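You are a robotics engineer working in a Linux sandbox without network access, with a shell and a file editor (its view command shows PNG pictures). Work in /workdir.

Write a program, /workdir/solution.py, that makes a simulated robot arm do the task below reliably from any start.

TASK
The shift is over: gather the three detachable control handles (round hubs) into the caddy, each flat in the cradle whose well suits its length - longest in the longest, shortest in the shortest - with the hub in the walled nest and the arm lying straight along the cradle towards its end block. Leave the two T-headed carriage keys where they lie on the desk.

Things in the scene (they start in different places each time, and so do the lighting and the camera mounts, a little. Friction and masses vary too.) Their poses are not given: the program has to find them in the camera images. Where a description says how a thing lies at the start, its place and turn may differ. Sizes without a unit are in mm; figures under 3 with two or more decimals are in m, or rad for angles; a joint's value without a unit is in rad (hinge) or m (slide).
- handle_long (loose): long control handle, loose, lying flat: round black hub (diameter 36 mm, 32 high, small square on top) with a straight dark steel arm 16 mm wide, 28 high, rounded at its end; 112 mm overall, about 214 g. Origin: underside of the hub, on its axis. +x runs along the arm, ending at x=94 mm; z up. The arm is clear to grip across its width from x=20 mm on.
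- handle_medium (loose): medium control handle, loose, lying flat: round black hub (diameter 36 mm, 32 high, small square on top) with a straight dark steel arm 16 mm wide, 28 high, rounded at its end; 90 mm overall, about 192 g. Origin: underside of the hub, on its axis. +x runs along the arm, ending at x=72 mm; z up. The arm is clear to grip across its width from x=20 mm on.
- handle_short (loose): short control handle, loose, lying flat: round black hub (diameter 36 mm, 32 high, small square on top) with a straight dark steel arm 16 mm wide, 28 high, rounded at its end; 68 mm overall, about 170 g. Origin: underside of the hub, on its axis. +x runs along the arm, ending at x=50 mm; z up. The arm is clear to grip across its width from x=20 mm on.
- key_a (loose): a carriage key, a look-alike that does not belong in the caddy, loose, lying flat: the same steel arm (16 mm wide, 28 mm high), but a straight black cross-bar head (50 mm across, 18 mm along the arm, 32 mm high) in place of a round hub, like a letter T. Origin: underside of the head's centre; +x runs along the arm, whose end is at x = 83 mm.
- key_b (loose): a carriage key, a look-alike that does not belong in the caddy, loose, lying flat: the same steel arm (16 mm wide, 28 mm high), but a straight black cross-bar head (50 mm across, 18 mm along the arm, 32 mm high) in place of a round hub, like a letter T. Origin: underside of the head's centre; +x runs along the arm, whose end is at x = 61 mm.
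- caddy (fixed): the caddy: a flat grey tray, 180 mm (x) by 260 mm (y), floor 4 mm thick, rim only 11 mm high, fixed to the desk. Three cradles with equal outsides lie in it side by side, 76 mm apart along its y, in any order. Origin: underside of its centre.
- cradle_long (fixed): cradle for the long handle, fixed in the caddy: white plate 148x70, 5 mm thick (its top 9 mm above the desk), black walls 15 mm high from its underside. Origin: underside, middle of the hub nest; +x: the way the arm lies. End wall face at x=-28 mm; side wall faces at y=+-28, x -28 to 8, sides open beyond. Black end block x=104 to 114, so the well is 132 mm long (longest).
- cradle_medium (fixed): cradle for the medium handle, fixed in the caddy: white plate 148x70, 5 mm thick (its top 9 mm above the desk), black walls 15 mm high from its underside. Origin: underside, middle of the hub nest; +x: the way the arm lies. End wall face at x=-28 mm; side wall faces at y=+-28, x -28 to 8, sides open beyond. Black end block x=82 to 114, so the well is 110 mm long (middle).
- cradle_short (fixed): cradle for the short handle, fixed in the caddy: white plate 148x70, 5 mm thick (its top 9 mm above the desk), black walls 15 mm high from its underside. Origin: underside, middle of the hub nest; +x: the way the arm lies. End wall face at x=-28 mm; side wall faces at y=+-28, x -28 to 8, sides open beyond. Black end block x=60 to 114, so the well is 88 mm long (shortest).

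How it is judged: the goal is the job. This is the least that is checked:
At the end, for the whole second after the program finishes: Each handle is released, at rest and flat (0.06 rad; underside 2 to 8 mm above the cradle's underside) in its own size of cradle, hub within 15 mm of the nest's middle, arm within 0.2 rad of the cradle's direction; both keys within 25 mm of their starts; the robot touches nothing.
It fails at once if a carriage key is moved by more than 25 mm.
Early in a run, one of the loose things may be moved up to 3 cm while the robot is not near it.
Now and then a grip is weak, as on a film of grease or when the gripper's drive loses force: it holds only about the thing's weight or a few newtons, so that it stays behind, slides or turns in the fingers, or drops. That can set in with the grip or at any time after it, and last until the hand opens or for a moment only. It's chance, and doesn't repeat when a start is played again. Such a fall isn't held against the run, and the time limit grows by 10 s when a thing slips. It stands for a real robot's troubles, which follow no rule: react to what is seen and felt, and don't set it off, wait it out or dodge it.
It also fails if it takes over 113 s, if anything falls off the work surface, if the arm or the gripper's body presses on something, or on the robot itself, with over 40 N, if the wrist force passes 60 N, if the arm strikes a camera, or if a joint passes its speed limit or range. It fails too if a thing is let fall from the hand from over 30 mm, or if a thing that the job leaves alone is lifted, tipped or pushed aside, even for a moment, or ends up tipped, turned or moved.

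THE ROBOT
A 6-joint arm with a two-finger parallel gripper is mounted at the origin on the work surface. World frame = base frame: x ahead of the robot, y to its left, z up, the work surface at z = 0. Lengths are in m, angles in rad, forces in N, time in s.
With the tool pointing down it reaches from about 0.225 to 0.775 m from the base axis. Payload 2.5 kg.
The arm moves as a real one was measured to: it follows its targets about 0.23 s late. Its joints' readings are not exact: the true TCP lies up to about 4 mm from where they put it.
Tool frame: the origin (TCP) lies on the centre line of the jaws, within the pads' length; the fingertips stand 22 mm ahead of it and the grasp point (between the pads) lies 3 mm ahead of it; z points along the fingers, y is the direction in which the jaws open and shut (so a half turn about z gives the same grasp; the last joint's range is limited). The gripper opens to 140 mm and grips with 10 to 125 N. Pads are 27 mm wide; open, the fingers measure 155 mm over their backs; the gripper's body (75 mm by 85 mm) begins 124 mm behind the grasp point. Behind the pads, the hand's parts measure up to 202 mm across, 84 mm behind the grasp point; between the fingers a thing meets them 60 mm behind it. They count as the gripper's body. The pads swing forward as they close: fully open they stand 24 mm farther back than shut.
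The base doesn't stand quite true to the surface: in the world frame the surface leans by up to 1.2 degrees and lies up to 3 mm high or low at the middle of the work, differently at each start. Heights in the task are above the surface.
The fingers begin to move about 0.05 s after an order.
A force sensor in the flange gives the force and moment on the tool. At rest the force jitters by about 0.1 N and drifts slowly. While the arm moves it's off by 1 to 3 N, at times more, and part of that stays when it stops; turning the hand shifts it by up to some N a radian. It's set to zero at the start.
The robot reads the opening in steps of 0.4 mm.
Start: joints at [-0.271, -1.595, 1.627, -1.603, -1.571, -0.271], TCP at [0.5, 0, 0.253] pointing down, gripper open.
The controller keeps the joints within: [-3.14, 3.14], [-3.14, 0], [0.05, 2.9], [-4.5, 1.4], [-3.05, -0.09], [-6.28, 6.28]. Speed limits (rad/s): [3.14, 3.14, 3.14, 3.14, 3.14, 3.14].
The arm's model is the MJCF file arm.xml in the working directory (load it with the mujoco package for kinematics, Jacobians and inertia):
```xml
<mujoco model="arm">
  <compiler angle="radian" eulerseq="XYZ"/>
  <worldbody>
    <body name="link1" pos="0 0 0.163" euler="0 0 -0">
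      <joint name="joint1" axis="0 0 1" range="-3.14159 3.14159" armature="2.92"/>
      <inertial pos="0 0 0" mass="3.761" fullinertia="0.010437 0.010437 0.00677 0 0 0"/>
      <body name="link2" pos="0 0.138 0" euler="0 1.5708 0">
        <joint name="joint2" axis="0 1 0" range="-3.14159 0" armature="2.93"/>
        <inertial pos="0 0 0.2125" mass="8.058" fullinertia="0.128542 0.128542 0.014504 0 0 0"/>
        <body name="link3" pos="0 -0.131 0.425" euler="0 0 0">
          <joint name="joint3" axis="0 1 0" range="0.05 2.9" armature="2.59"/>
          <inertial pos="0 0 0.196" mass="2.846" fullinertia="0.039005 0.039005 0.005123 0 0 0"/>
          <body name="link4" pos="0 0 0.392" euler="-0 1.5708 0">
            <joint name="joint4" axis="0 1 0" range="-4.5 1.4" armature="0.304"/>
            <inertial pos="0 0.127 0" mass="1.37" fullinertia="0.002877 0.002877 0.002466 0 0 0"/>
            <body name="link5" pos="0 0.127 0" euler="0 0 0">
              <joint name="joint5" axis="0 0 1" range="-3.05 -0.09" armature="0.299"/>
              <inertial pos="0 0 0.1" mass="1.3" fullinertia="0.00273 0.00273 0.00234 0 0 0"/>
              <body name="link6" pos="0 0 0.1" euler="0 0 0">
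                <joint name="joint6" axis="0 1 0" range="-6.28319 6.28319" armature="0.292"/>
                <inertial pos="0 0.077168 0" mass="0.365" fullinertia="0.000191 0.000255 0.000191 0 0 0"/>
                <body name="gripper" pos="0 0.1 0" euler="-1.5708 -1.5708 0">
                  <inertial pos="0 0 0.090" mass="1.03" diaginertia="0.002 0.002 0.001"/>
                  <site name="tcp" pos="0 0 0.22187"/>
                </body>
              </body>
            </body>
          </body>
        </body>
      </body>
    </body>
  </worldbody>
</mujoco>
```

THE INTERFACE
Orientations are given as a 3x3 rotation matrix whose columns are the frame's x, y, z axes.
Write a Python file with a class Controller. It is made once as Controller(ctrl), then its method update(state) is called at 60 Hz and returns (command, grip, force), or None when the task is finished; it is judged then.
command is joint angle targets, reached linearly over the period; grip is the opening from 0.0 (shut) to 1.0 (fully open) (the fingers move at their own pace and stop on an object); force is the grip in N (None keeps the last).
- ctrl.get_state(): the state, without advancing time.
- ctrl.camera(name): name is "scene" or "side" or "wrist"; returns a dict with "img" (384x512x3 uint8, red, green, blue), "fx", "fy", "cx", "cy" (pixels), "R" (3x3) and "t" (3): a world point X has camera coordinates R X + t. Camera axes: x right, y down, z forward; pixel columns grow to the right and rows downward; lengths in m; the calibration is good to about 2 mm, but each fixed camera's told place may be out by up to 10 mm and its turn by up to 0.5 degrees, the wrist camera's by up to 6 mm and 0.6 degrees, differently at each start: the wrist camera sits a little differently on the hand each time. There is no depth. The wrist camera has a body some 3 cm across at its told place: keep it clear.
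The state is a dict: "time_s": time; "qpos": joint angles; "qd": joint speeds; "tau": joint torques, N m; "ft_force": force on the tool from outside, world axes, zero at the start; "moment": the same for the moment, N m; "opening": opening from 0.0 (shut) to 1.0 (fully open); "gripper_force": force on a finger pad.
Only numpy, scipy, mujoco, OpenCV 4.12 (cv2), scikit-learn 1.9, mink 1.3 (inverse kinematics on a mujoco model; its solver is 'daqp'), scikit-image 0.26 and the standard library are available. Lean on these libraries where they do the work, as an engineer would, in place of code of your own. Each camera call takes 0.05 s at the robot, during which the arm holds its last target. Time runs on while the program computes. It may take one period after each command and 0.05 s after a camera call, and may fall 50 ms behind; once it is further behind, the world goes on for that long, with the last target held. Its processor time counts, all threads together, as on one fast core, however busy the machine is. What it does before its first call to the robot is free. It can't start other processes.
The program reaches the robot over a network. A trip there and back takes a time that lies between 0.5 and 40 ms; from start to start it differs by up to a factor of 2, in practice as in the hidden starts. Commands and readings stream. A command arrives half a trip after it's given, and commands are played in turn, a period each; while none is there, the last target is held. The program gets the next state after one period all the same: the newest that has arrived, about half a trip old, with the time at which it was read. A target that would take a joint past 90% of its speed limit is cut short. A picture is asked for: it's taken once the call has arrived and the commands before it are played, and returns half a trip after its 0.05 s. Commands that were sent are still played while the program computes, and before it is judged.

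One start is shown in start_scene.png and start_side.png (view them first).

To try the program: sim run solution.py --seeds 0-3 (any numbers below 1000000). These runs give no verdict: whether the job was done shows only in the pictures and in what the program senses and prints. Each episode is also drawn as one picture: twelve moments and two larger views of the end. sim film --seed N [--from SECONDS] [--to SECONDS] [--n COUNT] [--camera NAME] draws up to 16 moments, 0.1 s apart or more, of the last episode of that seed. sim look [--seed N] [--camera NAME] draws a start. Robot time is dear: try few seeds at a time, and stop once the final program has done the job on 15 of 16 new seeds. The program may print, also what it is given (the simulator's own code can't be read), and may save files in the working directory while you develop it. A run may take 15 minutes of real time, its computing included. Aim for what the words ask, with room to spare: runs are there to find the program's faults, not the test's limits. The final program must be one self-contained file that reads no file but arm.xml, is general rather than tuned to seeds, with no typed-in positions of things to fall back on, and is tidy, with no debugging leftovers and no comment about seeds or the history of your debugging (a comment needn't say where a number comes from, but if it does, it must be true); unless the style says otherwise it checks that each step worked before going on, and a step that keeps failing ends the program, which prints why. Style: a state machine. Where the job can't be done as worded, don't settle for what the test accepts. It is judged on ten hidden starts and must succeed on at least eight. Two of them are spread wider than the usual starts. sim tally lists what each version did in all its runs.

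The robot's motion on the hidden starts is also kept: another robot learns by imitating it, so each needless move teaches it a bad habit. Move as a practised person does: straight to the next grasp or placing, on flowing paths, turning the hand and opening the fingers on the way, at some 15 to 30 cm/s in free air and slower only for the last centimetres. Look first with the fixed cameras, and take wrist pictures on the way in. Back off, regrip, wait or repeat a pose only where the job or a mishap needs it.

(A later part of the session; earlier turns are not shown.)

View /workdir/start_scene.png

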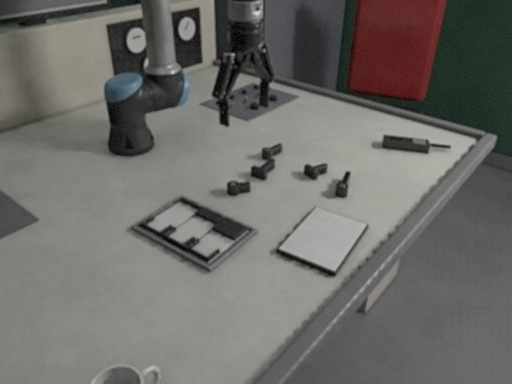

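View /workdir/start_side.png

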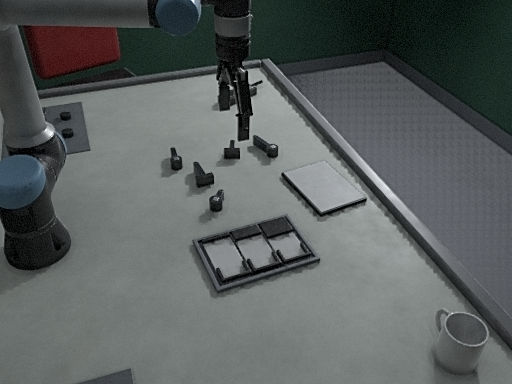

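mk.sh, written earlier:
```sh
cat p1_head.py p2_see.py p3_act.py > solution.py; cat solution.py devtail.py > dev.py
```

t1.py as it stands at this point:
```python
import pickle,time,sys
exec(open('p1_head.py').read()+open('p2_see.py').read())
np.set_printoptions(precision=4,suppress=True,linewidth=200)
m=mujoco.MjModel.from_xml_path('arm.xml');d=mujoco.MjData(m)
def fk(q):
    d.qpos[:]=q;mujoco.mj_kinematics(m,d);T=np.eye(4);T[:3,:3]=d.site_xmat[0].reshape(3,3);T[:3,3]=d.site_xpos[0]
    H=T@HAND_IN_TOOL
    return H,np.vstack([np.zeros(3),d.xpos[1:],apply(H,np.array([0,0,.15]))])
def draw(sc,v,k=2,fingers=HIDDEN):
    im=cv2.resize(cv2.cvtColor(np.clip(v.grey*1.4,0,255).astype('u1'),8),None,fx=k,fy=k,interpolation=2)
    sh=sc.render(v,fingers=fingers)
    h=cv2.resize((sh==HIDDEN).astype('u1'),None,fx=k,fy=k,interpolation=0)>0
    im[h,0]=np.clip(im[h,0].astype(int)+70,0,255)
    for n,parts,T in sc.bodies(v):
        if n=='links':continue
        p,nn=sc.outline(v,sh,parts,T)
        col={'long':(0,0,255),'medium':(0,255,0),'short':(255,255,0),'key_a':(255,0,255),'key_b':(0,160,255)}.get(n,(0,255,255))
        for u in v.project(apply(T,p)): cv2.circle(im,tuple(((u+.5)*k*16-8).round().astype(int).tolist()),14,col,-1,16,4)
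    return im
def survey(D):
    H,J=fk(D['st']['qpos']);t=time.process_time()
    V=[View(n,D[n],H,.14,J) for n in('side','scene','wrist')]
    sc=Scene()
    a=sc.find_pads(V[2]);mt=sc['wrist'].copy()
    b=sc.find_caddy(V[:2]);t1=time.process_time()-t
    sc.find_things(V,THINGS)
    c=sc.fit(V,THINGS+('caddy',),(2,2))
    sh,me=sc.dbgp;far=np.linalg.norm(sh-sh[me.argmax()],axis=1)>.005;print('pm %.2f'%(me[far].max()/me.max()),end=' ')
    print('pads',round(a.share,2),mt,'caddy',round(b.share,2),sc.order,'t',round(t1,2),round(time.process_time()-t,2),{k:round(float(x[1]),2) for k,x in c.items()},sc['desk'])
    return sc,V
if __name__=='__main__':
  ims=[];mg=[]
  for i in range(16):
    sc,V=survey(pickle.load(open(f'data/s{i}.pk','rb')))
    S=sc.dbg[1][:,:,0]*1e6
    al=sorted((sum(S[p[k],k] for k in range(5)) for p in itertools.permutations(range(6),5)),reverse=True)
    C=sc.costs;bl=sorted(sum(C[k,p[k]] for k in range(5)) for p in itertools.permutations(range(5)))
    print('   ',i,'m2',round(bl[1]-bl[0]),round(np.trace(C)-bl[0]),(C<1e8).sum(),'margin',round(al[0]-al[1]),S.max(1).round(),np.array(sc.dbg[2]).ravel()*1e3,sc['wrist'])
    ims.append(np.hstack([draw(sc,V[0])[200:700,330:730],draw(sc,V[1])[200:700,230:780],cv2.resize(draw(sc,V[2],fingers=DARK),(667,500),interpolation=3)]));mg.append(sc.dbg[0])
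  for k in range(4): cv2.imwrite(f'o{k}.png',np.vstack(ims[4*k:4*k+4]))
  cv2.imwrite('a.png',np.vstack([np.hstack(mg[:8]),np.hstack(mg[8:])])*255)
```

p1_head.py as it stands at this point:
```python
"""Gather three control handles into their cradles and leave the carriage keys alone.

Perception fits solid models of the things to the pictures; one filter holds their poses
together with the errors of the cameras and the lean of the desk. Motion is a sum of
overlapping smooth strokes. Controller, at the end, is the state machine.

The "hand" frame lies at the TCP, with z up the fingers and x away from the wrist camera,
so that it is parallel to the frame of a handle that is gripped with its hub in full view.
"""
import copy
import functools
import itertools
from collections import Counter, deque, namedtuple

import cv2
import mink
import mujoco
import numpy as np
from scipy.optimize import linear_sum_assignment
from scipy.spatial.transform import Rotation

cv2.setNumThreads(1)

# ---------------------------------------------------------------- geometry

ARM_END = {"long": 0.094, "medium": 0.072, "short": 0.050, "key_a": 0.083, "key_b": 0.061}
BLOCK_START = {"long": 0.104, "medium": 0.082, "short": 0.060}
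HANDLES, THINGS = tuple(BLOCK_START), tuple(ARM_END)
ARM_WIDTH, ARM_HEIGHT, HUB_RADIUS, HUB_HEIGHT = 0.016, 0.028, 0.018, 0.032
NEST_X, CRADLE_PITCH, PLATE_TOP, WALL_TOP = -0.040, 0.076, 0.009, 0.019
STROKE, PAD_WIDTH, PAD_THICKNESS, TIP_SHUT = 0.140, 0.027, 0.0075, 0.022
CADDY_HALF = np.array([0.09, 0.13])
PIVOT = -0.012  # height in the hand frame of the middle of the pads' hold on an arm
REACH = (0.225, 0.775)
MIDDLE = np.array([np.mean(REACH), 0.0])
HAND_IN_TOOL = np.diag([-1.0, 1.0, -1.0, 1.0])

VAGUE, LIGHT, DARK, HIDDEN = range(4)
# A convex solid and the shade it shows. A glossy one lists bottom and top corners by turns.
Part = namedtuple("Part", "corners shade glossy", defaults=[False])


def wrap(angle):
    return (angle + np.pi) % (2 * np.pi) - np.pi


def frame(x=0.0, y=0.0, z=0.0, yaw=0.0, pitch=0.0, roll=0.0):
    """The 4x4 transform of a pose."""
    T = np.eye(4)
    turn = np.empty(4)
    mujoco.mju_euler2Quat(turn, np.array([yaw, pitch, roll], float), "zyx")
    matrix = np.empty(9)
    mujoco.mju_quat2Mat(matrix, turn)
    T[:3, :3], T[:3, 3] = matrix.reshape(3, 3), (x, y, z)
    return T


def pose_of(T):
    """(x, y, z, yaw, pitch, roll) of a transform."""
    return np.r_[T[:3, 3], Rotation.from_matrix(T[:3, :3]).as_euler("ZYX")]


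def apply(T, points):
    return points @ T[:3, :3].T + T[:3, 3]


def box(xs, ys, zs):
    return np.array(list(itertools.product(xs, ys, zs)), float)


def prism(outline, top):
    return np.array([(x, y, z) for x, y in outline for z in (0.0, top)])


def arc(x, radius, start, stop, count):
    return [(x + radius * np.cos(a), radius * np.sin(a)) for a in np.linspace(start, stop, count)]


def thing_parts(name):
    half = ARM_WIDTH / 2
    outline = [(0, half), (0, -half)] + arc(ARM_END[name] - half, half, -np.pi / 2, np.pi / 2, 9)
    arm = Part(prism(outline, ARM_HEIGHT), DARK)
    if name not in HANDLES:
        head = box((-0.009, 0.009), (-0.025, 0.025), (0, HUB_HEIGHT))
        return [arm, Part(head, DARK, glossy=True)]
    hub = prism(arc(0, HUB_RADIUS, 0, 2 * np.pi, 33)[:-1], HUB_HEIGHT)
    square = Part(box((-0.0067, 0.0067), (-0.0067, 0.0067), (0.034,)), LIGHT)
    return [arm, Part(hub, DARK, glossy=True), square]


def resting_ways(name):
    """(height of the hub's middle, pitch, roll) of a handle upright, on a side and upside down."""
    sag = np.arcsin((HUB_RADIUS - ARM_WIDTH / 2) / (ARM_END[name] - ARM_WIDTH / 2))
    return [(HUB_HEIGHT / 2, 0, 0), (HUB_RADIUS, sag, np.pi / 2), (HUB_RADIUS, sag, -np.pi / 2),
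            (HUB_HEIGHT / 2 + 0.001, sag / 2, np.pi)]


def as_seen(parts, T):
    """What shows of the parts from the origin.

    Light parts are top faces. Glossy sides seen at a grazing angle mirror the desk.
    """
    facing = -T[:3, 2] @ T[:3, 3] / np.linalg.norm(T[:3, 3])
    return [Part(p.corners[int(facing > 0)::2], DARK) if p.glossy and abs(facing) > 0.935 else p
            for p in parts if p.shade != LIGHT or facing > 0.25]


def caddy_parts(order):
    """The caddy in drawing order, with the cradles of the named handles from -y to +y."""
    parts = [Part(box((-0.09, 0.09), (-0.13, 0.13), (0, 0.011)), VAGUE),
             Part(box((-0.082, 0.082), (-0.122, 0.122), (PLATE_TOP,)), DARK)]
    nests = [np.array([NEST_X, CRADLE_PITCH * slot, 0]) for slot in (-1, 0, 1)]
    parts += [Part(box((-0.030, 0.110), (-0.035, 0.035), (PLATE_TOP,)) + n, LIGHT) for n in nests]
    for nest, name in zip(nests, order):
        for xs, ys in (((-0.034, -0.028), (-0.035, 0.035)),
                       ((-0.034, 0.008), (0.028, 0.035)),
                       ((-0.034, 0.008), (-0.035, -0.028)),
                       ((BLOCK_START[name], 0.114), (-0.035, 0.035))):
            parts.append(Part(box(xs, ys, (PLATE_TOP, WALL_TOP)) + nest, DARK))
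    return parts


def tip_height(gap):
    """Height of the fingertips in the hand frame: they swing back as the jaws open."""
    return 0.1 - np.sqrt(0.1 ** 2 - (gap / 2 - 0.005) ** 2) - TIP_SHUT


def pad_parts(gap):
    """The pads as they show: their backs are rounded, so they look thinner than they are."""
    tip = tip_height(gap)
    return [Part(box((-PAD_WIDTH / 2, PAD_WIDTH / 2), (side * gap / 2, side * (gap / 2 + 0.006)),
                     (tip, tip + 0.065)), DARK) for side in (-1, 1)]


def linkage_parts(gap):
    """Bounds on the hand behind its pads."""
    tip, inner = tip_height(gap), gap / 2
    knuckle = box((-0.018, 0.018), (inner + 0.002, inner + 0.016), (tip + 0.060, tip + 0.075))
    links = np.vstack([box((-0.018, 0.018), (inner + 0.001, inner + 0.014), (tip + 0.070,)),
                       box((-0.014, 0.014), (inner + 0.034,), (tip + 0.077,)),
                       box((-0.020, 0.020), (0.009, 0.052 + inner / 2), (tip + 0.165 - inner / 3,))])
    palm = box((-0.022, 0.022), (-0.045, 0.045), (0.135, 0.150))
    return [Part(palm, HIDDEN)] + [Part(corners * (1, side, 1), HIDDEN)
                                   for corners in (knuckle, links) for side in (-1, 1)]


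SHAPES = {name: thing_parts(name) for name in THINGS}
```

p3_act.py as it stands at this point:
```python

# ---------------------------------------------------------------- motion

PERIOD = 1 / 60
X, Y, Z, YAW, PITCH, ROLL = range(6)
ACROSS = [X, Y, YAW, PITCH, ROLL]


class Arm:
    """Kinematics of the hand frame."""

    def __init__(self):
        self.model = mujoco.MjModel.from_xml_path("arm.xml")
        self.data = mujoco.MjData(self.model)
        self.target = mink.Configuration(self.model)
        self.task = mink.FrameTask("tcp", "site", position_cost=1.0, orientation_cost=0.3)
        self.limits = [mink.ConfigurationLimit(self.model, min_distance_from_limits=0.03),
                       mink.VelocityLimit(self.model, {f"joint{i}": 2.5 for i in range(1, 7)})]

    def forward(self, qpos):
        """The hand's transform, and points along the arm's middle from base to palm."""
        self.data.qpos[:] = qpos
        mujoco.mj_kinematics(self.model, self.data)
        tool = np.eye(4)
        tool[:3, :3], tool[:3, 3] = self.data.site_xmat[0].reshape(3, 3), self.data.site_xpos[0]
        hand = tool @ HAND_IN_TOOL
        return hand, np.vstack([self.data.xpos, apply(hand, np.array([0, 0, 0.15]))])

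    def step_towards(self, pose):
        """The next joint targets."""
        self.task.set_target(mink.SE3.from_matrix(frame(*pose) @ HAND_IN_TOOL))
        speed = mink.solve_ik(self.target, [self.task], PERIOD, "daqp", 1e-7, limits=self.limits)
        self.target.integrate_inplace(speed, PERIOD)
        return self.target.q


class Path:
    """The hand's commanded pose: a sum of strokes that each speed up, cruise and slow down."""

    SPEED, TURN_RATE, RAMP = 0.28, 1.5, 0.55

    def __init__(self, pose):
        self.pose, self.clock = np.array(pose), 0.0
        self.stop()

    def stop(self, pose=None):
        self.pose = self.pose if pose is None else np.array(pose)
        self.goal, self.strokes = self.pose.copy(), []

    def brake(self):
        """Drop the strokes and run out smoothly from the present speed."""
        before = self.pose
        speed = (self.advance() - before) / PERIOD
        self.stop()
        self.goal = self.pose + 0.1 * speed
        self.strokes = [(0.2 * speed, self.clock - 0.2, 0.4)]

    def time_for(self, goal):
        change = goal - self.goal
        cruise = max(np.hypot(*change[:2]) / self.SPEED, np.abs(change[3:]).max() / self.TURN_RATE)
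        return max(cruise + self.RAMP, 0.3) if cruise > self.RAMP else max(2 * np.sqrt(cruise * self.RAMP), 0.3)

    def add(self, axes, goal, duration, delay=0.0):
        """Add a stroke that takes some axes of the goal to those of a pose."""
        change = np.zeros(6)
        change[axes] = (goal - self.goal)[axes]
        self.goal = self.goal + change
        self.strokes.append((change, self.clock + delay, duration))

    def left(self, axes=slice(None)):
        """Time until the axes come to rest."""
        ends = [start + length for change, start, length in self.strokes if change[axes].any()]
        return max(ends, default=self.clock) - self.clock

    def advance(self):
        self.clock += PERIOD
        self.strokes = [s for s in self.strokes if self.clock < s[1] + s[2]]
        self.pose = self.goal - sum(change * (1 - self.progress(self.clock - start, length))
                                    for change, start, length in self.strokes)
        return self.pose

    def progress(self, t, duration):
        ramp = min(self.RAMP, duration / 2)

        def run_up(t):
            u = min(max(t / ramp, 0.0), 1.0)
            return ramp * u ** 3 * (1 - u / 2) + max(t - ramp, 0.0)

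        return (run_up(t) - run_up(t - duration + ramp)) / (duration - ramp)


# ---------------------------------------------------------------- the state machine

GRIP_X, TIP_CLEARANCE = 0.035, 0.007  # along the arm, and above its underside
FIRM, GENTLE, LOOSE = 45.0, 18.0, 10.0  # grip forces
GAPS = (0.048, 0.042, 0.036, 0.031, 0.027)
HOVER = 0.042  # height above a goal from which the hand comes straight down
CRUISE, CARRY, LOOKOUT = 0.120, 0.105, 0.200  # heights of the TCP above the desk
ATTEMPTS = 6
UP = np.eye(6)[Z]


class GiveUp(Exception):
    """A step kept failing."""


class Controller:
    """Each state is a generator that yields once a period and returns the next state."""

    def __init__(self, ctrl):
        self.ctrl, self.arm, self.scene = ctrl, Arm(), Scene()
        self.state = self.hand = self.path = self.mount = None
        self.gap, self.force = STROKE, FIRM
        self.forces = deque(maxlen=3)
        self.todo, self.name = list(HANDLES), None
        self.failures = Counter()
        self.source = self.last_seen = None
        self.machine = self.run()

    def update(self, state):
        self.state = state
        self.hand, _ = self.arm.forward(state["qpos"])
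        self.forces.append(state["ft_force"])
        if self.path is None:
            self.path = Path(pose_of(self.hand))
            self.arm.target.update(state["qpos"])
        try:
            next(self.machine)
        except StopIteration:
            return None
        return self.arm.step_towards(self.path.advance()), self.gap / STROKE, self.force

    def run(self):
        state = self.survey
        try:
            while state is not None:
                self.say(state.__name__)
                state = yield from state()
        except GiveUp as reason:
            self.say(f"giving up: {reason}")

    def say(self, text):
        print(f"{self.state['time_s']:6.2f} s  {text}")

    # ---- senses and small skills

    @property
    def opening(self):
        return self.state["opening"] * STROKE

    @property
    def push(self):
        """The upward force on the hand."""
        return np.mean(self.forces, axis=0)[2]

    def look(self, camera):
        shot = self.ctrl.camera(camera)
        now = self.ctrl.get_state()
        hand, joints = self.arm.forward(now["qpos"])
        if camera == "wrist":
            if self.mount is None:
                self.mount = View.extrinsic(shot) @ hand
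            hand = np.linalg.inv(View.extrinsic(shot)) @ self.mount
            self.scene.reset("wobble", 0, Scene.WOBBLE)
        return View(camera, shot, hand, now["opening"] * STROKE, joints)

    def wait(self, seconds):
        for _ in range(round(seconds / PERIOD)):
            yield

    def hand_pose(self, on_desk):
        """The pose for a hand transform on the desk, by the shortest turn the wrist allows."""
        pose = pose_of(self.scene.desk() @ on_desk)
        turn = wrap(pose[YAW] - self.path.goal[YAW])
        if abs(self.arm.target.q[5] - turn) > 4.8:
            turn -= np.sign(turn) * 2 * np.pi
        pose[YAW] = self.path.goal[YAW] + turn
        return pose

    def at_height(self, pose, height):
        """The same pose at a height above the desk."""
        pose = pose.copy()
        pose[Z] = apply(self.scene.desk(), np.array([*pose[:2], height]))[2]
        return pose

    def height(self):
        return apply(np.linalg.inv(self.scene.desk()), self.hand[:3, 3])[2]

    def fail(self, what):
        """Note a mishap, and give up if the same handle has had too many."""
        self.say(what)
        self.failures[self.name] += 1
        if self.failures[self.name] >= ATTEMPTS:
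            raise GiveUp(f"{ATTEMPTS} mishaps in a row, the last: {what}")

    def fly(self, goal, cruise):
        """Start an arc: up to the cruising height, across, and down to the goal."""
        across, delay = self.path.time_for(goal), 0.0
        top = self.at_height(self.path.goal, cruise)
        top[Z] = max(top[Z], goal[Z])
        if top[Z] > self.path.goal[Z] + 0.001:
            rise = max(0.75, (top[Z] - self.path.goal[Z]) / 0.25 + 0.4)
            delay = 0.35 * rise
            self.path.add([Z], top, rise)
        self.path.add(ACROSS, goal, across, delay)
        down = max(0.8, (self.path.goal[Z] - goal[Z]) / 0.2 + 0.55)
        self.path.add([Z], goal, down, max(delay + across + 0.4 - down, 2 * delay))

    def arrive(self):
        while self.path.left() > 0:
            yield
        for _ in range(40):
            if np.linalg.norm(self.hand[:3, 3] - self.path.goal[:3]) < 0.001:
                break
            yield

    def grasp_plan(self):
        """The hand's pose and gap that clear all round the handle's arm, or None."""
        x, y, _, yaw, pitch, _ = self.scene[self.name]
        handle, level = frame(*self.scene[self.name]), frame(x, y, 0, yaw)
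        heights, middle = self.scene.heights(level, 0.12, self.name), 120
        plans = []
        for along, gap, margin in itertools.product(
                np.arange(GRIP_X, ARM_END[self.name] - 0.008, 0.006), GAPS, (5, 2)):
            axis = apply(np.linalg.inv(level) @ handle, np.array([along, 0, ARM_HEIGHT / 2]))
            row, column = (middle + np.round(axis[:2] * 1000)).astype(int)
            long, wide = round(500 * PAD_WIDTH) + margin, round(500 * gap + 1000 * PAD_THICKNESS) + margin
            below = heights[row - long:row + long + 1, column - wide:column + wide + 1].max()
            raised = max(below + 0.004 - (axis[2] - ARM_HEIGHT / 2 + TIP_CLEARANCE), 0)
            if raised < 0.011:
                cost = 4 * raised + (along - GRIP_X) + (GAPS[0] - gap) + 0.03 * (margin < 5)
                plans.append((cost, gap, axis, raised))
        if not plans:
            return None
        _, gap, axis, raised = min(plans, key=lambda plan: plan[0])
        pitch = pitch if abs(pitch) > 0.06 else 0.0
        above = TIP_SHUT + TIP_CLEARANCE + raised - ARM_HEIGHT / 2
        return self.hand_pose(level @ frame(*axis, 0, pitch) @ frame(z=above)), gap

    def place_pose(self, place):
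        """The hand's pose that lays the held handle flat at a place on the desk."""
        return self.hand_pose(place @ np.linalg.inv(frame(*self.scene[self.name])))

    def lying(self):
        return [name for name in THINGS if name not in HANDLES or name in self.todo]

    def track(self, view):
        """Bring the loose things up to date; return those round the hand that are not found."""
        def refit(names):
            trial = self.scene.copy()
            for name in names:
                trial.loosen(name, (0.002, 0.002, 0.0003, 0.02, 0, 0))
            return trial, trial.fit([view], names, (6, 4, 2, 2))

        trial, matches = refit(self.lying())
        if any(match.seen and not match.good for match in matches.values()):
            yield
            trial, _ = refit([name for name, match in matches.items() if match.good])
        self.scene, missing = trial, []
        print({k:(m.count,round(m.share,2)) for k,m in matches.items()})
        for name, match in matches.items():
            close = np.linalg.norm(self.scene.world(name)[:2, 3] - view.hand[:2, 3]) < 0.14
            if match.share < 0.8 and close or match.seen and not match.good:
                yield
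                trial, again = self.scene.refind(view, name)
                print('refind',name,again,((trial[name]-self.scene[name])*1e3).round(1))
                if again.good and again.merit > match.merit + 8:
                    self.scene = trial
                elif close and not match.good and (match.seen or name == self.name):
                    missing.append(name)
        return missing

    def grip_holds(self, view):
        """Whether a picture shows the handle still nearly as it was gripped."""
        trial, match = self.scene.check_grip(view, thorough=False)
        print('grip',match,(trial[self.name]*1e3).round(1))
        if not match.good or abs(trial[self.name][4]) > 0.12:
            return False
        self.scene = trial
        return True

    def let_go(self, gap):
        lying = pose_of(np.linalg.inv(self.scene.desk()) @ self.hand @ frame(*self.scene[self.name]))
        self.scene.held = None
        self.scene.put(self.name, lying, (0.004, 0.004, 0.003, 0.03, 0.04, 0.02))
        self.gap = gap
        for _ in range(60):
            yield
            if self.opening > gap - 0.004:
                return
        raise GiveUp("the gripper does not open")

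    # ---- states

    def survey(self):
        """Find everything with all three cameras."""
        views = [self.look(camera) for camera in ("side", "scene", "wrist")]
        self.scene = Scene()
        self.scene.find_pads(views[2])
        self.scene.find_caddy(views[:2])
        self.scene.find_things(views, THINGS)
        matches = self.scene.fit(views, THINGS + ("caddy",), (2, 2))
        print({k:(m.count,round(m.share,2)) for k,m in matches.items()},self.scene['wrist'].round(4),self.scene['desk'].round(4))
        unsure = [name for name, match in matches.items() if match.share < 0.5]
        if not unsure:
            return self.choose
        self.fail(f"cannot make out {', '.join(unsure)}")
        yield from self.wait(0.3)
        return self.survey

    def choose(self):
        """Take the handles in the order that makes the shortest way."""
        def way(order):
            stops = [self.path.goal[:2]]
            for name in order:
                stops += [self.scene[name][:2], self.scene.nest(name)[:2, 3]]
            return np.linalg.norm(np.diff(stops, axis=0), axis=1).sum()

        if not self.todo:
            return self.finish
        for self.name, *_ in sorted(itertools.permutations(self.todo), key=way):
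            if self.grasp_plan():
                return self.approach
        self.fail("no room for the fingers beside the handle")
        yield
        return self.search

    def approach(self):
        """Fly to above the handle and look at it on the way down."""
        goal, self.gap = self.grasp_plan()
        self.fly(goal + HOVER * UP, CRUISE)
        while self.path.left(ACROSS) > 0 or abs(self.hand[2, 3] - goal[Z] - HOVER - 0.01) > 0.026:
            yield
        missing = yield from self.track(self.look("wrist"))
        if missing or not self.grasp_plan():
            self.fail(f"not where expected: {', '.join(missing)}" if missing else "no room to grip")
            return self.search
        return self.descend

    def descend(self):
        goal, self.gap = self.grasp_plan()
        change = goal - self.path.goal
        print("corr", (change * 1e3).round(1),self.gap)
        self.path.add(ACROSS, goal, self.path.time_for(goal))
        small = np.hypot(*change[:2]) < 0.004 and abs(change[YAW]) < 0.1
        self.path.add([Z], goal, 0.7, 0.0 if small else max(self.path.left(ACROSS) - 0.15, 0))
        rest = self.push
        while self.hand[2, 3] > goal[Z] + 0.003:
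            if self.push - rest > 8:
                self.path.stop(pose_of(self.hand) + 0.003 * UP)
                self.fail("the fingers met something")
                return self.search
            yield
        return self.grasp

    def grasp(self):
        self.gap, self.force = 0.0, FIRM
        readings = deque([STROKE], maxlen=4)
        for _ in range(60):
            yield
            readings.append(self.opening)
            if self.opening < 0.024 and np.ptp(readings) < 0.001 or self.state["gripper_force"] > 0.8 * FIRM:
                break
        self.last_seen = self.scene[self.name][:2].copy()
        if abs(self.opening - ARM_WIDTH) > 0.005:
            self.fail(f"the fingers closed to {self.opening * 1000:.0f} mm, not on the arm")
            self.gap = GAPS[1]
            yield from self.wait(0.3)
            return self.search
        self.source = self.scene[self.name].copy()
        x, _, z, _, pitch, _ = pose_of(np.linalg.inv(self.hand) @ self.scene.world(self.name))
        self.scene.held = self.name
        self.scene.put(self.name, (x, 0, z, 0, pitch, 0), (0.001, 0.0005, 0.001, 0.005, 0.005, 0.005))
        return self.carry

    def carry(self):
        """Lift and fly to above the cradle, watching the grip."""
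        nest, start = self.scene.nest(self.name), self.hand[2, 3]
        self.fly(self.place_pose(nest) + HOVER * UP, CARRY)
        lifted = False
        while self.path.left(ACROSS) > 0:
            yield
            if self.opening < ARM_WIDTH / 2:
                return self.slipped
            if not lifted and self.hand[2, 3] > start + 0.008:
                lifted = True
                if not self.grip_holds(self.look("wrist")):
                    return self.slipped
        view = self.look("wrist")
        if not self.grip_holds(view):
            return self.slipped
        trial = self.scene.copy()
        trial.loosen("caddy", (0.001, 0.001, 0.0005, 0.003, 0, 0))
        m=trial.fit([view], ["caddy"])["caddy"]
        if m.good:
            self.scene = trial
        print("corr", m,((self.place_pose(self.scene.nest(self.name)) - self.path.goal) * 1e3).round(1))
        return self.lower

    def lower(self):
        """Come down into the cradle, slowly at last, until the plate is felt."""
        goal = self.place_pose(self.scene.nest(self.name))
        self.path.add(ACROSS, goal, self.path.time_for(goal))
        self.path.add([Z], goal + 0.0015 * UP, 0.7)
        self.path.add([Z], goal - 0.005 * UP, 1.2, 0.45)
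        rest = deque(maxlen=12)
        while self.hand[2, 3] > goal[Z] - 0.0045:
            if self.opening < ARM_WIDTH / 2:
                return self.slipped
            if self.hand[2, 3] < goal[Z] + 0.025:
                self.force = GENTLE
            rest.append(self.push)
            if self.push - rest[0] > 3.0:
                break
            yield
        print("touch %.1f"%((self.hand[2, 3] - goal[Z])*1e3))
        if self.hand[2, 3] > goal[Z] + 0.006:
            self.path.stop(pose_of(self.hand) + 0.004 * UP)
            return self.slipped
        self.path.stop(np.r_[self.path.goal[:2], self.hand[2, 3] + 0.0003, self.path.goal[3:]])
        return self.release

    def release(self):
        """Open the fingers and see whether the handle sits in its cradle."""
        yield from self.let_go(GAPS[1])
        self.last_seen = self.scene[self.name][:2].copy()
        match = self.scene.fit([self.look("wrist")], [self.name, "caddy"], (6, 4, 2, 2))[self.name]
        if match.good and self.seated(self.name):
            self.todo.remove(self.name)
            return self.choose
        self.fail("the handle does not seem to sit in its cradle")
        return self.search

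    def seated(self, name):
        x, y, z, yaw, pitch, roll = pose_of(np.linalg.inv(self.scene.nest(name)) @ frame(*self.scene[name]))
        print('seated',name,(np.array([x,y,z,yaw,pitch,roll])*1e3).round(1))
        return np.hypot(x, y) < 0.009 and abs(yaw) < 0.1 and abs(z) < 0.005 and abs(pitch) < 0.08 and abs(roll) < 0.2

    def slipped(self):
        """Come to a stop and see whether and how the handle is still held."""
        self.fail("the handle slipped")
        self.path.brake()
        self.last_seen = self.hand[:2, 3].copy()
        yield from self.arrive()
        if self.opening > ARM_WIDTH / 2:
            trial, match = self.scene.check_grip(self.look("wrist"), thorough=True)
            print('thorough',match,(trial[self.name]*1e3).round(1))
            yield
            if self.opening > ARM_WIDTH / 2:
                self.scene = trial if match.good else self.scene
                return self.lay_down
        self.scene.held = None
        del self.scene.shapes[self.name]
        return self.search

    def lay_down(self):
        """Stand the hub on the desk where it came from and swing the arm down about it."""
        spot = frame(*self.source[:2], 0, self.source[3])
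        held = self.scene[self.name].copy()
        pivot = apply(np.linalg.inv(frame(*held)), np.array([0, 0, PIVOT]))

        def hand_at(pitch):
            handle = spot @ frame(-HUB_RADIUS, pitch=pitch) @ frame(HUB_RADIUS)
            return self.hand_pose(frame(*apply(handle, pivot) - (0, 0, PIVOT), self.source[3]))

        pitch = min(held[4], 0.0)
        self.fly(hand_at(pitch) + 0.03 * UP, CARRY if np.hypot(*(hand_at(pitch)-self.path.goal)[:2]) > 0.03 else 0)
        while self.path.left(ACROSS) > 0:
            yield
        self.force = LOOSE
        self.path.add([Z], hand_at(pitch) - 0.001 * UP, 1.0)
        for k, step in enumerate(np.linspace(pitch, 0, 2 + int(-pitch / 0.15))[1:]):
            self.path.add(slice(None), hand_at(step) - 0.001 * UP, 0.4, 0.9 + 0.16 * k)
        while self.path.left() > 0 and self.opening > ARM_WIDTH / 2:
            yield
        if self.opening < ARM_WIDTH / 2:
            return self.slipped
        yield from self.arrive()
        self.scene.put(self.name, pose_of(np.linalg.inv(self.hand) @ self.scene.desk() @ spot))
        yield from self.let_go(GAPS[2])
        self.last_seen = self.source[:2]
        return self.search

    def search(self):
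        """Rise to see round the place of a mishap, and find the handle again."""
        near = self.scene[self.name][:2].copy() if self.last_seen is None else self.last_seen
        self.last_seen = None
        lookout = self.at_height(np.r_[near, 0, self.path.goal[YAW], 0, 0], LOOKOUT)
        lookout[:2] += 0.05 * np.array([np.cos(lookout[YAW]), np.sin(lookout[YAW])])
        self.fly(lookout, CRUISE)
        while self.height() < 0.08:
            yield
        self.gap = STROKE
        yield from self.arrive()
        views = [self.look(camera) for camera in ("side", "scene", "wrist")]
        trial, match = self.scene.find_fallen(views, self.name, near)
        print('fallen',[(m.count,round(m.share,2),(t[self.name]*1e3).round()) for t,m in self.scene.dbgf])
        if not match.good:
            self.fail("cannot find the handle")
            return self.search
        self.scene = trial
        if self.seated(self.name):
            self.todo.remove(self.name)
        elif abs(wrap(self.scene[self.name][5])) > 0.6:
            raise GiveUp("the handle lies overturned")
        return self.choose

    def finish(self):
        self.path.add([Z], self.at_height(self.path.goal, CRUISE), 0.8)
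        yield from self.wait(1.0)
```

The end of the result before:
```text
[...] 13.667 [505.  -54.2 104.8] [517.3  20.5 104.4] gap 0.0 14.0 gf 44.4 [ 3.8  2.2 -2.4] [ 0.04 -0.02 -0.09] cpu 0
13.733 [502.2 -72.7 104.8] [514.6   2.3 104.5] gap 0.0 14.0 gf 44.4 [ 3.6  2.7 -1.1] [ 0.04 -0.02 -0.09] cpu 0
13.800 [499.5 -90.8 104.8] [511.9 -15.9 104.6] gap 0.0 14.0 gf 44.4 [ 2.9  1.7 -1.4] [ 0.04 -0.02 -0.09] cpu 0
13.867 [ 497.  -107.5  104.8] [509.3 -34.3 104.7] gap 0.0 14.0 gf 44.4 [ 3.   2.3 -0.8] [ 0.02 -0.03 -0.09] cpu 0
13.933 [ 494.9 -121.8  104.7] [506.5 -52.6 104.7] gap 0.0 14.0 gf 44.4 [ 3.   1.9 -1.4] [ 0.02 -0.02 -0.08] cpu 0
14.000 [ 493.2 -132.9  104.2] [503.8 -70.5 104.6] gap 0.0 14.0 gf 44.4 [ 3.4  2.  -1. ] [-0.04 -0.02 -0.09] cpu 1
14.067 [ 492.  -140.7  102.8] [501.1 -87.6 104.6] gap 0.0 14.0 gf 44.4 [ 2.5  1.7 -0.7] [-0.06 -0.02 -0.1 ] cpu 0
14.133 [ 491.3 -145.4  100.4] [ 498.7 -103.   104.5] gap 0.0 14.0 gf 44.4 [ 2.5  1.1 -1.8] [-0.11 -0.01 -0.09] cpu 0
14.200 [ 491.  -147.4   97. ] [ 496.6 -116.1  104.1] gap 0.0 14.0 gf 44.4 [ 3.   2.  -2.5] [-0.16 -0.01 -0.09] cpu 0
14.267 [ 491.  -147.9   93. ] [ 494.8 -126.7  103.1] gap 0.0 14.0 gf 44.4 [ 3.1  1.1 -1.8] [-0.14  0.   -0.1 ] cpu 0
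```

```bash
cd /workdir; python - <<'E'
s=open('p1_head.py').read()
s=s.replace("box((-0.0067, 0.0067), (-0.0067, 0.0067), (0.034,))","box((-0.0066, 0.0066), (-0.0066, 0.0066), (0.033,))")
s=s.replace("    hub = prism(arc(0, HUB_RADIUS, 0, 2 * np.pi, 33)[:-1], HUB_HEIGHT)","    # The hub shows facets, which make it look a little smaller than its radius.\n    hub = prism(arc(0, 0.986 * HUB_RADIUS, 0, 2 * np.pi, 33)[:-1], HUB_HEIGHT)")
open('p1_head.py','w').write(s)
s=open('p3_act.py').read()
s=s.replace("FIRM, GENTLE, LOOSE = 45.0, 18.0, 10.0  # grip forces","FIRM = 40.0")
s=s.replace('''            if self.hand[2, 3] < goal[Z] + 0.025:
                self.force = GENTLE
''','').replace("self.force = LOOSE","self.gap = 0.0154")
s=s.replace('''        self.scene = trial
        return True
''','''        if np.any(np.abs(trial[self.name] - self.scene[self.name])[[X, Z, PITCH]] > (0.002, 0.0025, 0.04)):
            self.scene = trial
        return True
''')
open('p3_act.py','w').write(s)
E
sh mk.sh; sim run dev.py --seeds 20-25 > r.txt; grep -vE "choose|descend|approach| grasp|carry|lower|release|finish|survey|refind" r.txt | cut -c1-220
```

```text
seed 20: ran (25.12 s, 1.33 s of it while the program computed)
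  peaks (forces smoothed over 0.04 s; joint_speed as a share of its limit): {'wrist_N': 14.56, 'joint_speed': 0.6}
  printed:
    {'long': (172, 0.92), 'medium': (122, 0.97), 'short': (114, 0.93), 'key_a': (148, 0.94), 'key_b': (116, 0.96), 'caddy': (519, 0.93)} [ 0.0014  0.0019 -0.0071  0.     -0.0032 -0.0034 -0.228 ] [-0.0036 -0.0123 -0.0117]
    {'long': (0, 0.0), 'medium': (81, 0.9), 'short': (5, 0.6), 'key_a': (89, 0.66), 'key_b': (0, 0.0)}
    corr [  1.1   0.6 -42.2   8.    0.   -0.1] 0.048
    grip Match(count=61, share=1.0) [-34.6  -0.  -30.    0.5 -17.4   0.1]
    grip Match(count=51, share=1.0) [-35.1  -0.  -29.5  -0.   -2.8   0.1]
    corr Match(count=250, share=0.86) [  0.8   0.6 -41.5   0.5   0.8  -0.4]
    touch -0.3
    seated medium [-0.1 -0.5 -0.   7.9 -7.7 -0.1]
    {'long': (94, 0.82), 'short': (0, 0.0), 'key_a': (0, 0.0), 'key_b': (12, 1.0)}
    corr [  0.9   0.2 -41.9   3.   -0.1  -0.2] 0.048
    grip Match(count=61, share=1.0) [-35.   -0.  -29.6   0.2   2.6   0.1]
    grip Match(count=60, share=1.0) [-35.3  -0.2 -29.5  -0.    9.1   0.3]
    corr Match(count=267, share=0.8539325842696629) [  0.2   0.  -41.8  -0.2   0.4  -0. ]
    touch -0.3
    seated long [-0.  -0.6  0.4  7.4 -6.6  3.1]
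    {'short': (68, 0.91), 'key_a': (81, 0.73), 'key_b': (78, 0.9)}
    corr [  0.1  -0.5 -41.8   6.5  -0.2   0.1] 0.048
    grip Match(count=61, share=0.9836065573770492) [-34.7  -0.1 -30.1   0.3 -20.1   0.4]
    grip Match(count=56, share=1.0) [-35.1  -0.2 -30.    0.1  -5.2   0.3]
    corr Match(count=262, share=0.916030534351145) [  0.    0.  -41.9  -1.2   0.   -0.2]
    touch -0.2
    seated short [-0.5 -0.6 -0.   5.6 -7.2  1.5]
    log 903460
seed 21: ran (37.63 s, 1.95 s of it while the program computed)
  peaks (forces smoothed over 0.04 s; joint_speed as a share of its limit): {'wrist_N': 22.29, 'joint_speed': 0.58}
  printed:
    {'long': (152, 0.97), 'medium': (139, 0.9), 'short': (126, 0.97), 'key_a': (127, 0.94), 'key_b': (112, 0.96), 'caddy': (498, 0.94)} [ 1.000e-04 -0.000e+00 -4.500e-03 -5.000e-04  4.000e-03 -9.000e-04
     -1.482e-01] [ 0.0003  0.0125 -0.0081]
    {'long': (93, 0.95), 'medium': (89, 0.93), 'short': (0, 0.0), 'key_a': (0, 0.0), 'key_b': (77, 0.97)}
    corr [ -0.6   1.5 -41.8   4.1  -1.    0. ] 0.048
    grip Match(count=62, share=1.0) [-34.8   0.2 -30.2   1.    0.4  -0.4]
    grip Match(count=53, share=0.1509433962264151) [-34.8  -0.1 -30.3  -0.1  -8.7   0.1]
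      7.42 s  slipped
      7.42 s  the handle slipped
    thorough Match(count=56, share=0.9464285714285714) [-2.730e+01 -0.000e+00 -5.260e+01 -1.000e-01 -2.684e+02  0.000e+00]
      8.19 s  lay_down
     12.99 s  search
    fallen [(140, 0.61, array([ 500.,  153.,   36., 1390.,   88., 3139.])), (141, 0.33, array([  517.,   252.,    30., -1743.,    60., -3134.])), (136, 0.46, array([ 507.,  185.,   31., 1414.,   58., 3127.])), (141, 0.98
    seated long [399.  257.7  -7.9  84.3   0.8  -5.6]
    {'long': (94, 0.95), 'medium': (88, 0.92), 'short': (0, 0.0), 'key_a': (0, 0.0), 'key_b': (78, 0.97)}
    corr [ -0.2  -0.1 -41.9  -1.3  -0.2  -0.2] 0.048
    grip Match(count=62, share=1.0) [-34.7   0.1 -30.4   1.1  -1.   -0.3]
    grip Match(count=53, share=1.0) [-35.2   0.1 -30.1  -0.1  11.9  -0.2]
    corr Match(count=225, share=0.8488888888888889) [  0.1   0.9 -41.1   0.9   1.    0.2]
    touch 0.4
    seated long [-0.4 -0.1 -0.1  6.7  5.1  7.2]
    {'medium': (81, 0.98), 'short': (0, 0.0), 'key_a': (0, 0.0), 'key_b': (13, 0.77)}
    corr [ -0.2   0.2 -42.    5.6  -0.1   0.3] 0.048
    grip Match(count=60, share=1.0) [-34.5   0.1 -30.7   0.1  -9.9  -0.4]
    grip Match(count=49, share=0.9591836734693877) [-34.9   0.1 -29.8   0.   -2.5  -0.2]
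    corr Match(count=253, share=0.8695652173913043) [  0.2  -0.1 -41.7   0.5   0.4  -0.1]
    touch 0.0
    seated medium [-0.  -0.3 -1.   4.8  2.2  0.2]
    {'short': (70, 0.17), 'key_a': (0, 0.0), 'key_b': (25, 0.92)}
    corr [ 21.6  -1.  -42.2  -8.4   0.   -0. ] 0.048
    grip Match(count=61, share=1.0) [-34.4   0.  -30.6   0.2 -11.6  -0.2]
    grip Match(count=49, share=1.0) [-34.9  -0.  -30.1   0.2  -1.1   0. ]
    corr Match(count=267, share=0.7228464419475655) [  0.1  -0.1 -41.9   0.2   0.   -0. ]
    touch -0.1
    seated short [ 0.1 -0.4 -0.3  9.2 -2.3  0. ]
    log 060189
seed 22: ran (29.97 s, 2.56 s of it while the program computed)
  peaks (forces smoothed over 0.04 s; joint_speed as a share of its limit): {'wrist_N': 14.97, 'joint_speed': 0.55}
  printed:
    {'long': (142, 0.95), 'medium': (135, 0.47), 'short': (108, 0.89), 'key_a': (136, 0.88), 'key_b': (99, 0.8), 'caddy': (423, 0.9)} [ 1.500e-03  2.600e-03  9.000e-04 -1.400e-03  1.000e-04  1.600e-03
     -1.478e-01] [-0.0021  0.0073 -0.006 ]
      0.00 s  cannot make out medium
    {'long': (141, 0.95), 'medium': (135, 0.92), 'short': (109, 0.94), 'key_a': (136, 0.92), 'key_b': (95, 0.91), 'caddy': (428, 0.9)} [ 0.0015  0.0032  0.0009 -0.0017  0.0004  0.0046 -0.218 ] [-0.002   0.0076 -0.0051]
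    {'long': (91, 0.99), 'medium': (83, 0.96), 'short': (4, 1.0), 'key_a': (24, 0.88), 'key_b': (0, 0.0)}
    corr [  1.3   0.2 -41.6   2.3  -1.6  -1.4] 0.048
    grip Match(count=58, share=1.0) [-34.4  -0.1 -30.    0.5  -5.9   0.1]
    grip Match(count=49, share=1.0) [-34.7  -0.1 -29.6   0.    0.6   0.2]
    corr Match(count=250, share=0.944) [ -0.1   1.  -40.8   3.5   1.5  -0.3]
    touch 0.5
    seated long [-0.1 -0.5 -0.1  6.2 -1.1 -1.7]
    {'medium': (87, 0.84), 'short': (68, 1.0), 'key_a': (20, 0.85), 'key_b': (17, 1.0)}
    corr [ -0.1   0.1 -41.7  -1.5  -0.3  -0.3] 0.048
    grip Match(count=56, share=1.0) [-34.8  -0.1 -30.2   0.    1.2   0.1]
    grip Match(count=50, share=1.0) [-35.1  -0.1 -29.6  -0.    5.5   0.2]
    corr Match(count=254, share=0.8779527559055118) [ -0.1   0.1 -42.    0.7   0.4   0. ]
    touch 0.3
    seated short [-0.2 -0.5 -0.5 11.1  0.1 -2.3]
    {'medium': (81, 0.96), 'key_a': (5, 1.0), 'key_b': (15, 1.0)}
    corr [  0.1  -0.3 -41.9  10.   -0.2   0. ] 0.048
    grip Match(count=58, share=1.0) [-34.3  -0.  -30.9   0.1 -16.3  -0.1]
    grip Match(count=57, share=1.0) [-34.5  -0.  -30.7  -0.1 -13.2  -0. ]
    corr Match(count=247, share=0.8502024291497976) [  0.1  -0.2 -41.9  -0.1   0.1  -0.1]
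    touch 0.1
    seated medium [-0.2 -0.5 -0.8 10.2  0.4 -2. ]
    log 609723
seed 23: ran (23.35 s, 1.42 s of it while the program computed)
  peaks (forces smoothed over 0.04 s; joint_speed as a share of its limit): {'wrist_N': 16.44, 'joint_speed': 0.52}
  printed:
    {'long': (151, 0.97), 'medium': (127, 0.97), 'short': (120, 0.97), 'key_a': (109, 0.94), 'key_b': (125, 0.85), 'caddy': (512, 0.95)} [ 0.001   0.0043 -0.0065  0.0035  0.0007 -0.0008 -0.1847] [ 0.0008 -0.0076 -0.01  ]
    {'long': (101, 0.88), 'medium': (82, 0.89), 'short': (16, 0.62), 'key_a': (84, 0.79), 'key_b': (0, 0.0)}
    corr [  0.6   0.8 -41.8   7.2  -0.5  -0.7] 0.048
    grip Match(count=62, share=1.0) [-34.3   0.3 -31.3   0.3 -27.8  -0.9]
    grip Match(count=46, share=0.9347826086956522) [-35.1   0.3 -29.3   0.  -11.1  -0.6]
    corr Match(count=279, share=0.910394265232975) [  1.4   0.6 -41.4   0.7   0.5  -1.8]
    touch -0.1
    seated medium [-0.5  0.2 -1.3  7.8 -8.3 -1.7]
    {'long': (57, 0.98), 'short': (69, 0.01), 'key_a': (0, 0.0), 'key_b': (72, 0.76)}
    corr [-13.4  -9.6 -41.9   1.1  -0.3  -0.3] 0.048
    grip Match(count=61, share=1.0) [-34.7   0.1 -30.1   0.2 -19.3  -0.2]
    grip Match(count=53, share=0.9622641509433962) [-33.6   0.1 -34.3   0.1 -92.6  -0.1]
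    corr Match(count=246, share=0.8943089430894309) [  0.6   1.9 -40.3  -0.7  91.9  -0.2]
    touch 2.7
    seated short [ 1.6 -0.4  0.6  7.5 -8.  -0.7]
    {'long': (94, 0.97), 'key_a': (10, 1.0), 'key_b': (74, 0.66)}
    corr [  0.1   0.2 -41.9   4.7  -0.1  -0.2] 0.048
    grip Match(count=62, share=1.0) [-34.4   0.2 -30.9   1.   -5.   -0.6]
    grip Match(count=52, share=0.9615384615384616) [-35.1   0.1 -30.2   0.   10.3  -0.3]
    corr Match(count=249, share=0.8273092369477911) [  0.1   0.3 -41.9   0.6   0.1  -0.1]
    touch 0.0
    seated long [ 0.2 -0.4  0.3  7.4  1.8 -2.4]
    log 683676
seed 24: ran (38.82 s, 3.27 s of it while the program computed)
  peaks (forces smoothed over 0.04 s; joint_speed as a share of its limit): {'wrist_N': 16.89, 'joint_speed': 0.6}
  printed:
    {'long': (144, 0.92), 'medium': (143, 0.96), 'short': (91, 0.97), 'key_a': (143, 0.92), 'key_b': (114, 0.96), 'caddy': (463, 0.95)} [-0.003  -0.0033 -0.0013 -0.0014 -0.0053  0.0025 -0.2778] [-0.0012 -0.0156  0.0151]
    {'long': (95, 0.89), 'medium': (10, 1.0), 'short': (22, 0.82), 'key_a': (88, 0.84), 'key_b': (26, 0.85)}
    corr [  0.9   0.3 -41.6  -0.7  -1.   -0.7] 0.048
    grip Match(count=66, share=1.0) [-34.4   0.  -29.6   2.2 -11.6   0.1]
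    grip Match(count=65, share=1.0) [-34.4  -0.  -29.6   1.8 -12.5  -0. ]
    corr Match(count=263, share=0.8821292775665399) [ -0.3   0.  -41.3   0.6   0.9  -0.2]
    touch -0.6
    seated long [-0.5 -0.3 -0.2  6.4  7.4 11.9]
    {'medium': (0, 0.0), 'short': (68, 1.0), 'key_a': (0, 0.0), 'key_b': (0, 0.0)}
    corr [  0.3  -0.3 -41.5   2.2  -0.5   0.2] 0.048
    grip Match(count=61, share=1.0) [-34.6  -0.1 -29.1   0.2 -14.2   0.3]
    grip Match(count=49, share=1.0) [-35.4  -0.1 -28.6  -0.1   8.8   0.3]
    corr Match(count=247, share=0.8380566801619433) [ -0.    0.1 -41.9   0.2   0.1   0.1]
    touch -1.1
    seated short [-0.1 -0.6 -0.   3.9 -6.5  1.1]
    {'medium': (82, 0.93), 'key_a': (20, 0.6), 'key_b': (43, 1.0)}
     20.85 s  not where expected: key_a
     20.85 s  search
    fallen [(101, 0.09, array([ 6.670e+02, -5.800e+02,  3.300e+01,  1.000e+00,  7.100e+01,
            3.128e+03])), (120, 0.11, array([ 691., -576.,   -0., -102.,  -11.,  -18.])), (116, 0.16, array([ 690., -556.,   22., -403.,   79., 1531.])), (99, 0.07, array([  678.,  -588.,    18.,  -288.,   167., -1614.])
     23.27 s  cannot find the handle
     23.27 s  search
    fallen [(138, 0.46, array([ 587.,   35.,   33., 2442.,   -6., 3179.])), (130, 0.5, array([ 583.,   24.,   34., 1293.,  125., 3197.])), (155, 0.5, array([  586.,    34.,     0., -1719.,   -24.,   -38.])), (129, 0.91, 
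    seated medium [ 344.4 -106.7   -8.8 -252.5    8.9   85.4]
    {'medium': (83, 0.93), 'key_a': (21, 0.62), 'key_b': (44, 0.95)}
     28.03 s  not where expected: key_a
     28.03 s  search
    fallen [(135, 0.46, array([ 5.870e+02,  3.500e+01,  3.300e+01,  2.331e+03, -1.000e+00,
            3.189e+03])), (141, 0.56, array([ 570.,   33.,   16., 1383.,  111., 1607.])), (163, 0.52, array([  586.,    34.,     0., -1757.,   -28.,   -42.])), (130, 0.98, array([ 587.,   35.,   32., 1319.,   67., 3152.]
    seated medium [ 343.9 -107.7   -8.4 -255.1    6.4   43.6]
    {'medium': (83, 0.93), 'key_a': (22, 0.55), 'key_b': (44, 0.98)}
     31.15 s  not where expected: key_a
     31.15 s  search
    fallen [(131, 0.46, array([ 587.,   35.,   33., 1999.,  -11., 3188.])), (135, 0.47, array([  587.,    35.,    33., -1179.,    15.,  3103.])), (144, 0.53, array([ 569.,   33.,   18., 1351.,  133., 1707.])), (129, 0.98
    seated medium [ 343.9 -107.7   -8.2 -257.3    4.9   41.2]
    {'medium': (83, 0.95), 'key_a': (22, 0.55), 'key_b': (44, 1.0)}
     34.30 s  not where expected: key_a
     34.30 s  search
    fallen [(135, 0.46, array([  587.,    35.,    32., -1172.,    35.,  3129.])), (154, 0.49, array([ 586.,   35.,    0., 1974.,  -35.,   38.])), (133, 0.46, array([ 588.,   35.,   33., 1980.,  -19., 3189.])), (130, 0.95
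    seated medium [ 344.  -108.    -8.3 -255.3    2.3   37.3]
    {'medium': (83, 0.93), 'key_a': (22, 0.59), 'key_b': (44, 0.93)}
     37.42 s  not where expected: key_a
     37.42 s  giving up: 6 mishaps in a row, the last: not where expected: key_a
    log 387598
seed 25: ran (37.33 s, 1.87 s of it while the program computed)
  peaks (forces smoothed over 0.04 s; joint_speed as a share of its limit): {'wrist_N': 22.21, 'joint_speed': 0.51}
  printed:
    {'long': (155, 0.97), 'medium': (65, 0.97), 'short': (125, 0.93), 'key_a': (109, 0.91), 'key_b': (130, 0.92), 'caddy': (451, 0.95)} [-0.0028  0.004  -0.0019 -0.0042 -0.0043  0.0013 -0.2031] [-0.0002  0.01   -0.0051]
    {'long': (0, 0.0), 'medium': (83, 0.93), 'short': (0, 0.0), 'key_a': (94, 0.7), 'key_b': (0, 0.0)}
    corr [ -1.4  -0.9 -42.1  12.6  -0.    0.7] 0.048
    grip Match(count=62, share=1.0) [-34.2   0.2 -30.2   0.2 -24.3  -0.5]
    grip Match(count=52, share=0.9807692307692307) [-34.8   0.1 -29.2   0.1  -8.1  -0.2]
    corr Match(count=247, share=0.7489878542510121) [  0.5   0.4 -41.5   1.9   0.9   0.2]
    touch -0.6
    seated medium [-0.5  0.6 -1.4  4.2  4.1 21.7]
    {'long': (48, 0.96), 'short': (70, 0.07), 'key_a': (0, 0.0), 'key_b': (15, 0.8)}
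    corr [-13.3  20.1 -41.8 -14.   -0.3  -0.6] 0.048
    grip Match(count=60, share=0.5166666666666667) [-33.2  -0.4 -34.    0.1 -77.3   0.9]
     13.60 s  slipped
     13.60 s  the handle slipped
     14.33 s  search
    fallen [(113, 0.58, array([ 525.,   21.,   32., 2690.,   -8., 3169.])), (134, 0.6, array([ 524.,   21.,    0., 2581.,  -36.,    7.])), (133, 0.62, array([ 524.,   21.,   -0., 2699.,  -23.,   24.])), (112, 0.98, array
    seated short [ 299.8 -149.    -9.  -378.7   -3.4   11.6]
    {'long': (95, 0.94), 'short': (78, 0.94), 'key_a': (0, 0.0), 'key_b': (75, 0.81)}
    corr [ -0.3   0.  -42.    4.6  -0.2   0.4] 0.048
    grip Match(count=67, share=0.9701492537313433) [-34.5   0.1 -29.8   1.3  -9.7  -0.2]
    grip Match(count=58, share=0.9482758620689655) [-34.8   0.1 -29.5   0.8  -3.8  -0.2]
    corr Match(count=258, share=0.7713178294573644) [  0.1  -0.3 -41.7   0.7   0.5   0.1]
    touch -0.3
    seated long [-0.5  0.7 -1.   6.5 16.9 31.2]
    {'short': (69, 1.0), 'key_a': (0, 0.0), 'key_b': (0, 0.0)}
    corr [ -0.1   0.1 -41.9  10.   -0.1   0.1] 0.048
    grip Match(count=63, share=0.47619047619047616) [ -33.2   -0.4  -35.8    0.2 -127.6    0.9]
     26.35 s  slipped
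     26.35 s  the handle slipped
     27.07 s  search
    fallen [(141, 0.57, array([  525.,    21.,    -0., -1885.,   -15.,    24.])), (141, 0.63, array([ 524.,   22.,    0., 2539.,  -43.,    4.])), (134, 0.63, array([ 524.,   21.,   -0., 2705.,  -11.,   43.])), (113, 0.98
    seated short [ 301.1 -148.7   -9.1 -377.9   -8.2   13.4]
    {'short': (68, 0.99), 'key_a': (0, 0.0), 'key_b': (0, 0.0)}
    corr [ -0.3   0.3 -41.9   2.1  -0.1   0. ] 0.048
    grip Match(count=60, share=1.0) [-34.6  -0.  -30.4   0.2 -16.    0.1]
    grip Match(count=59, share=0.9830508474576272) [-34.8  -0.  -30.4   0.1 -14.5  -0. ]
    corr Match(count=261, share=0.7931034482758621) [  0.   -0.2 -41.9  -0.    0.2  -0. ]
    touch 0.0
    seated short [-0.6 -0.3 -0.6  9.2 -1.2 11.9]
    log 321184
seed 20 drawn, picture: /workdir/pics/film_26_20.png
seed 21 drawn, picture: /workdir/pics/film_26_21.png
seed 22 drawn, picture: /workdir/pics/film_26_22.png
seed 23 drawn, picture: /workdir/pics/film_26_23.png
seed 24 drawn, picture: /workdir/pics/film_26_24.png
seed 25 drawn, picture: /workdir/pics/film_26_25.png
6 run
```

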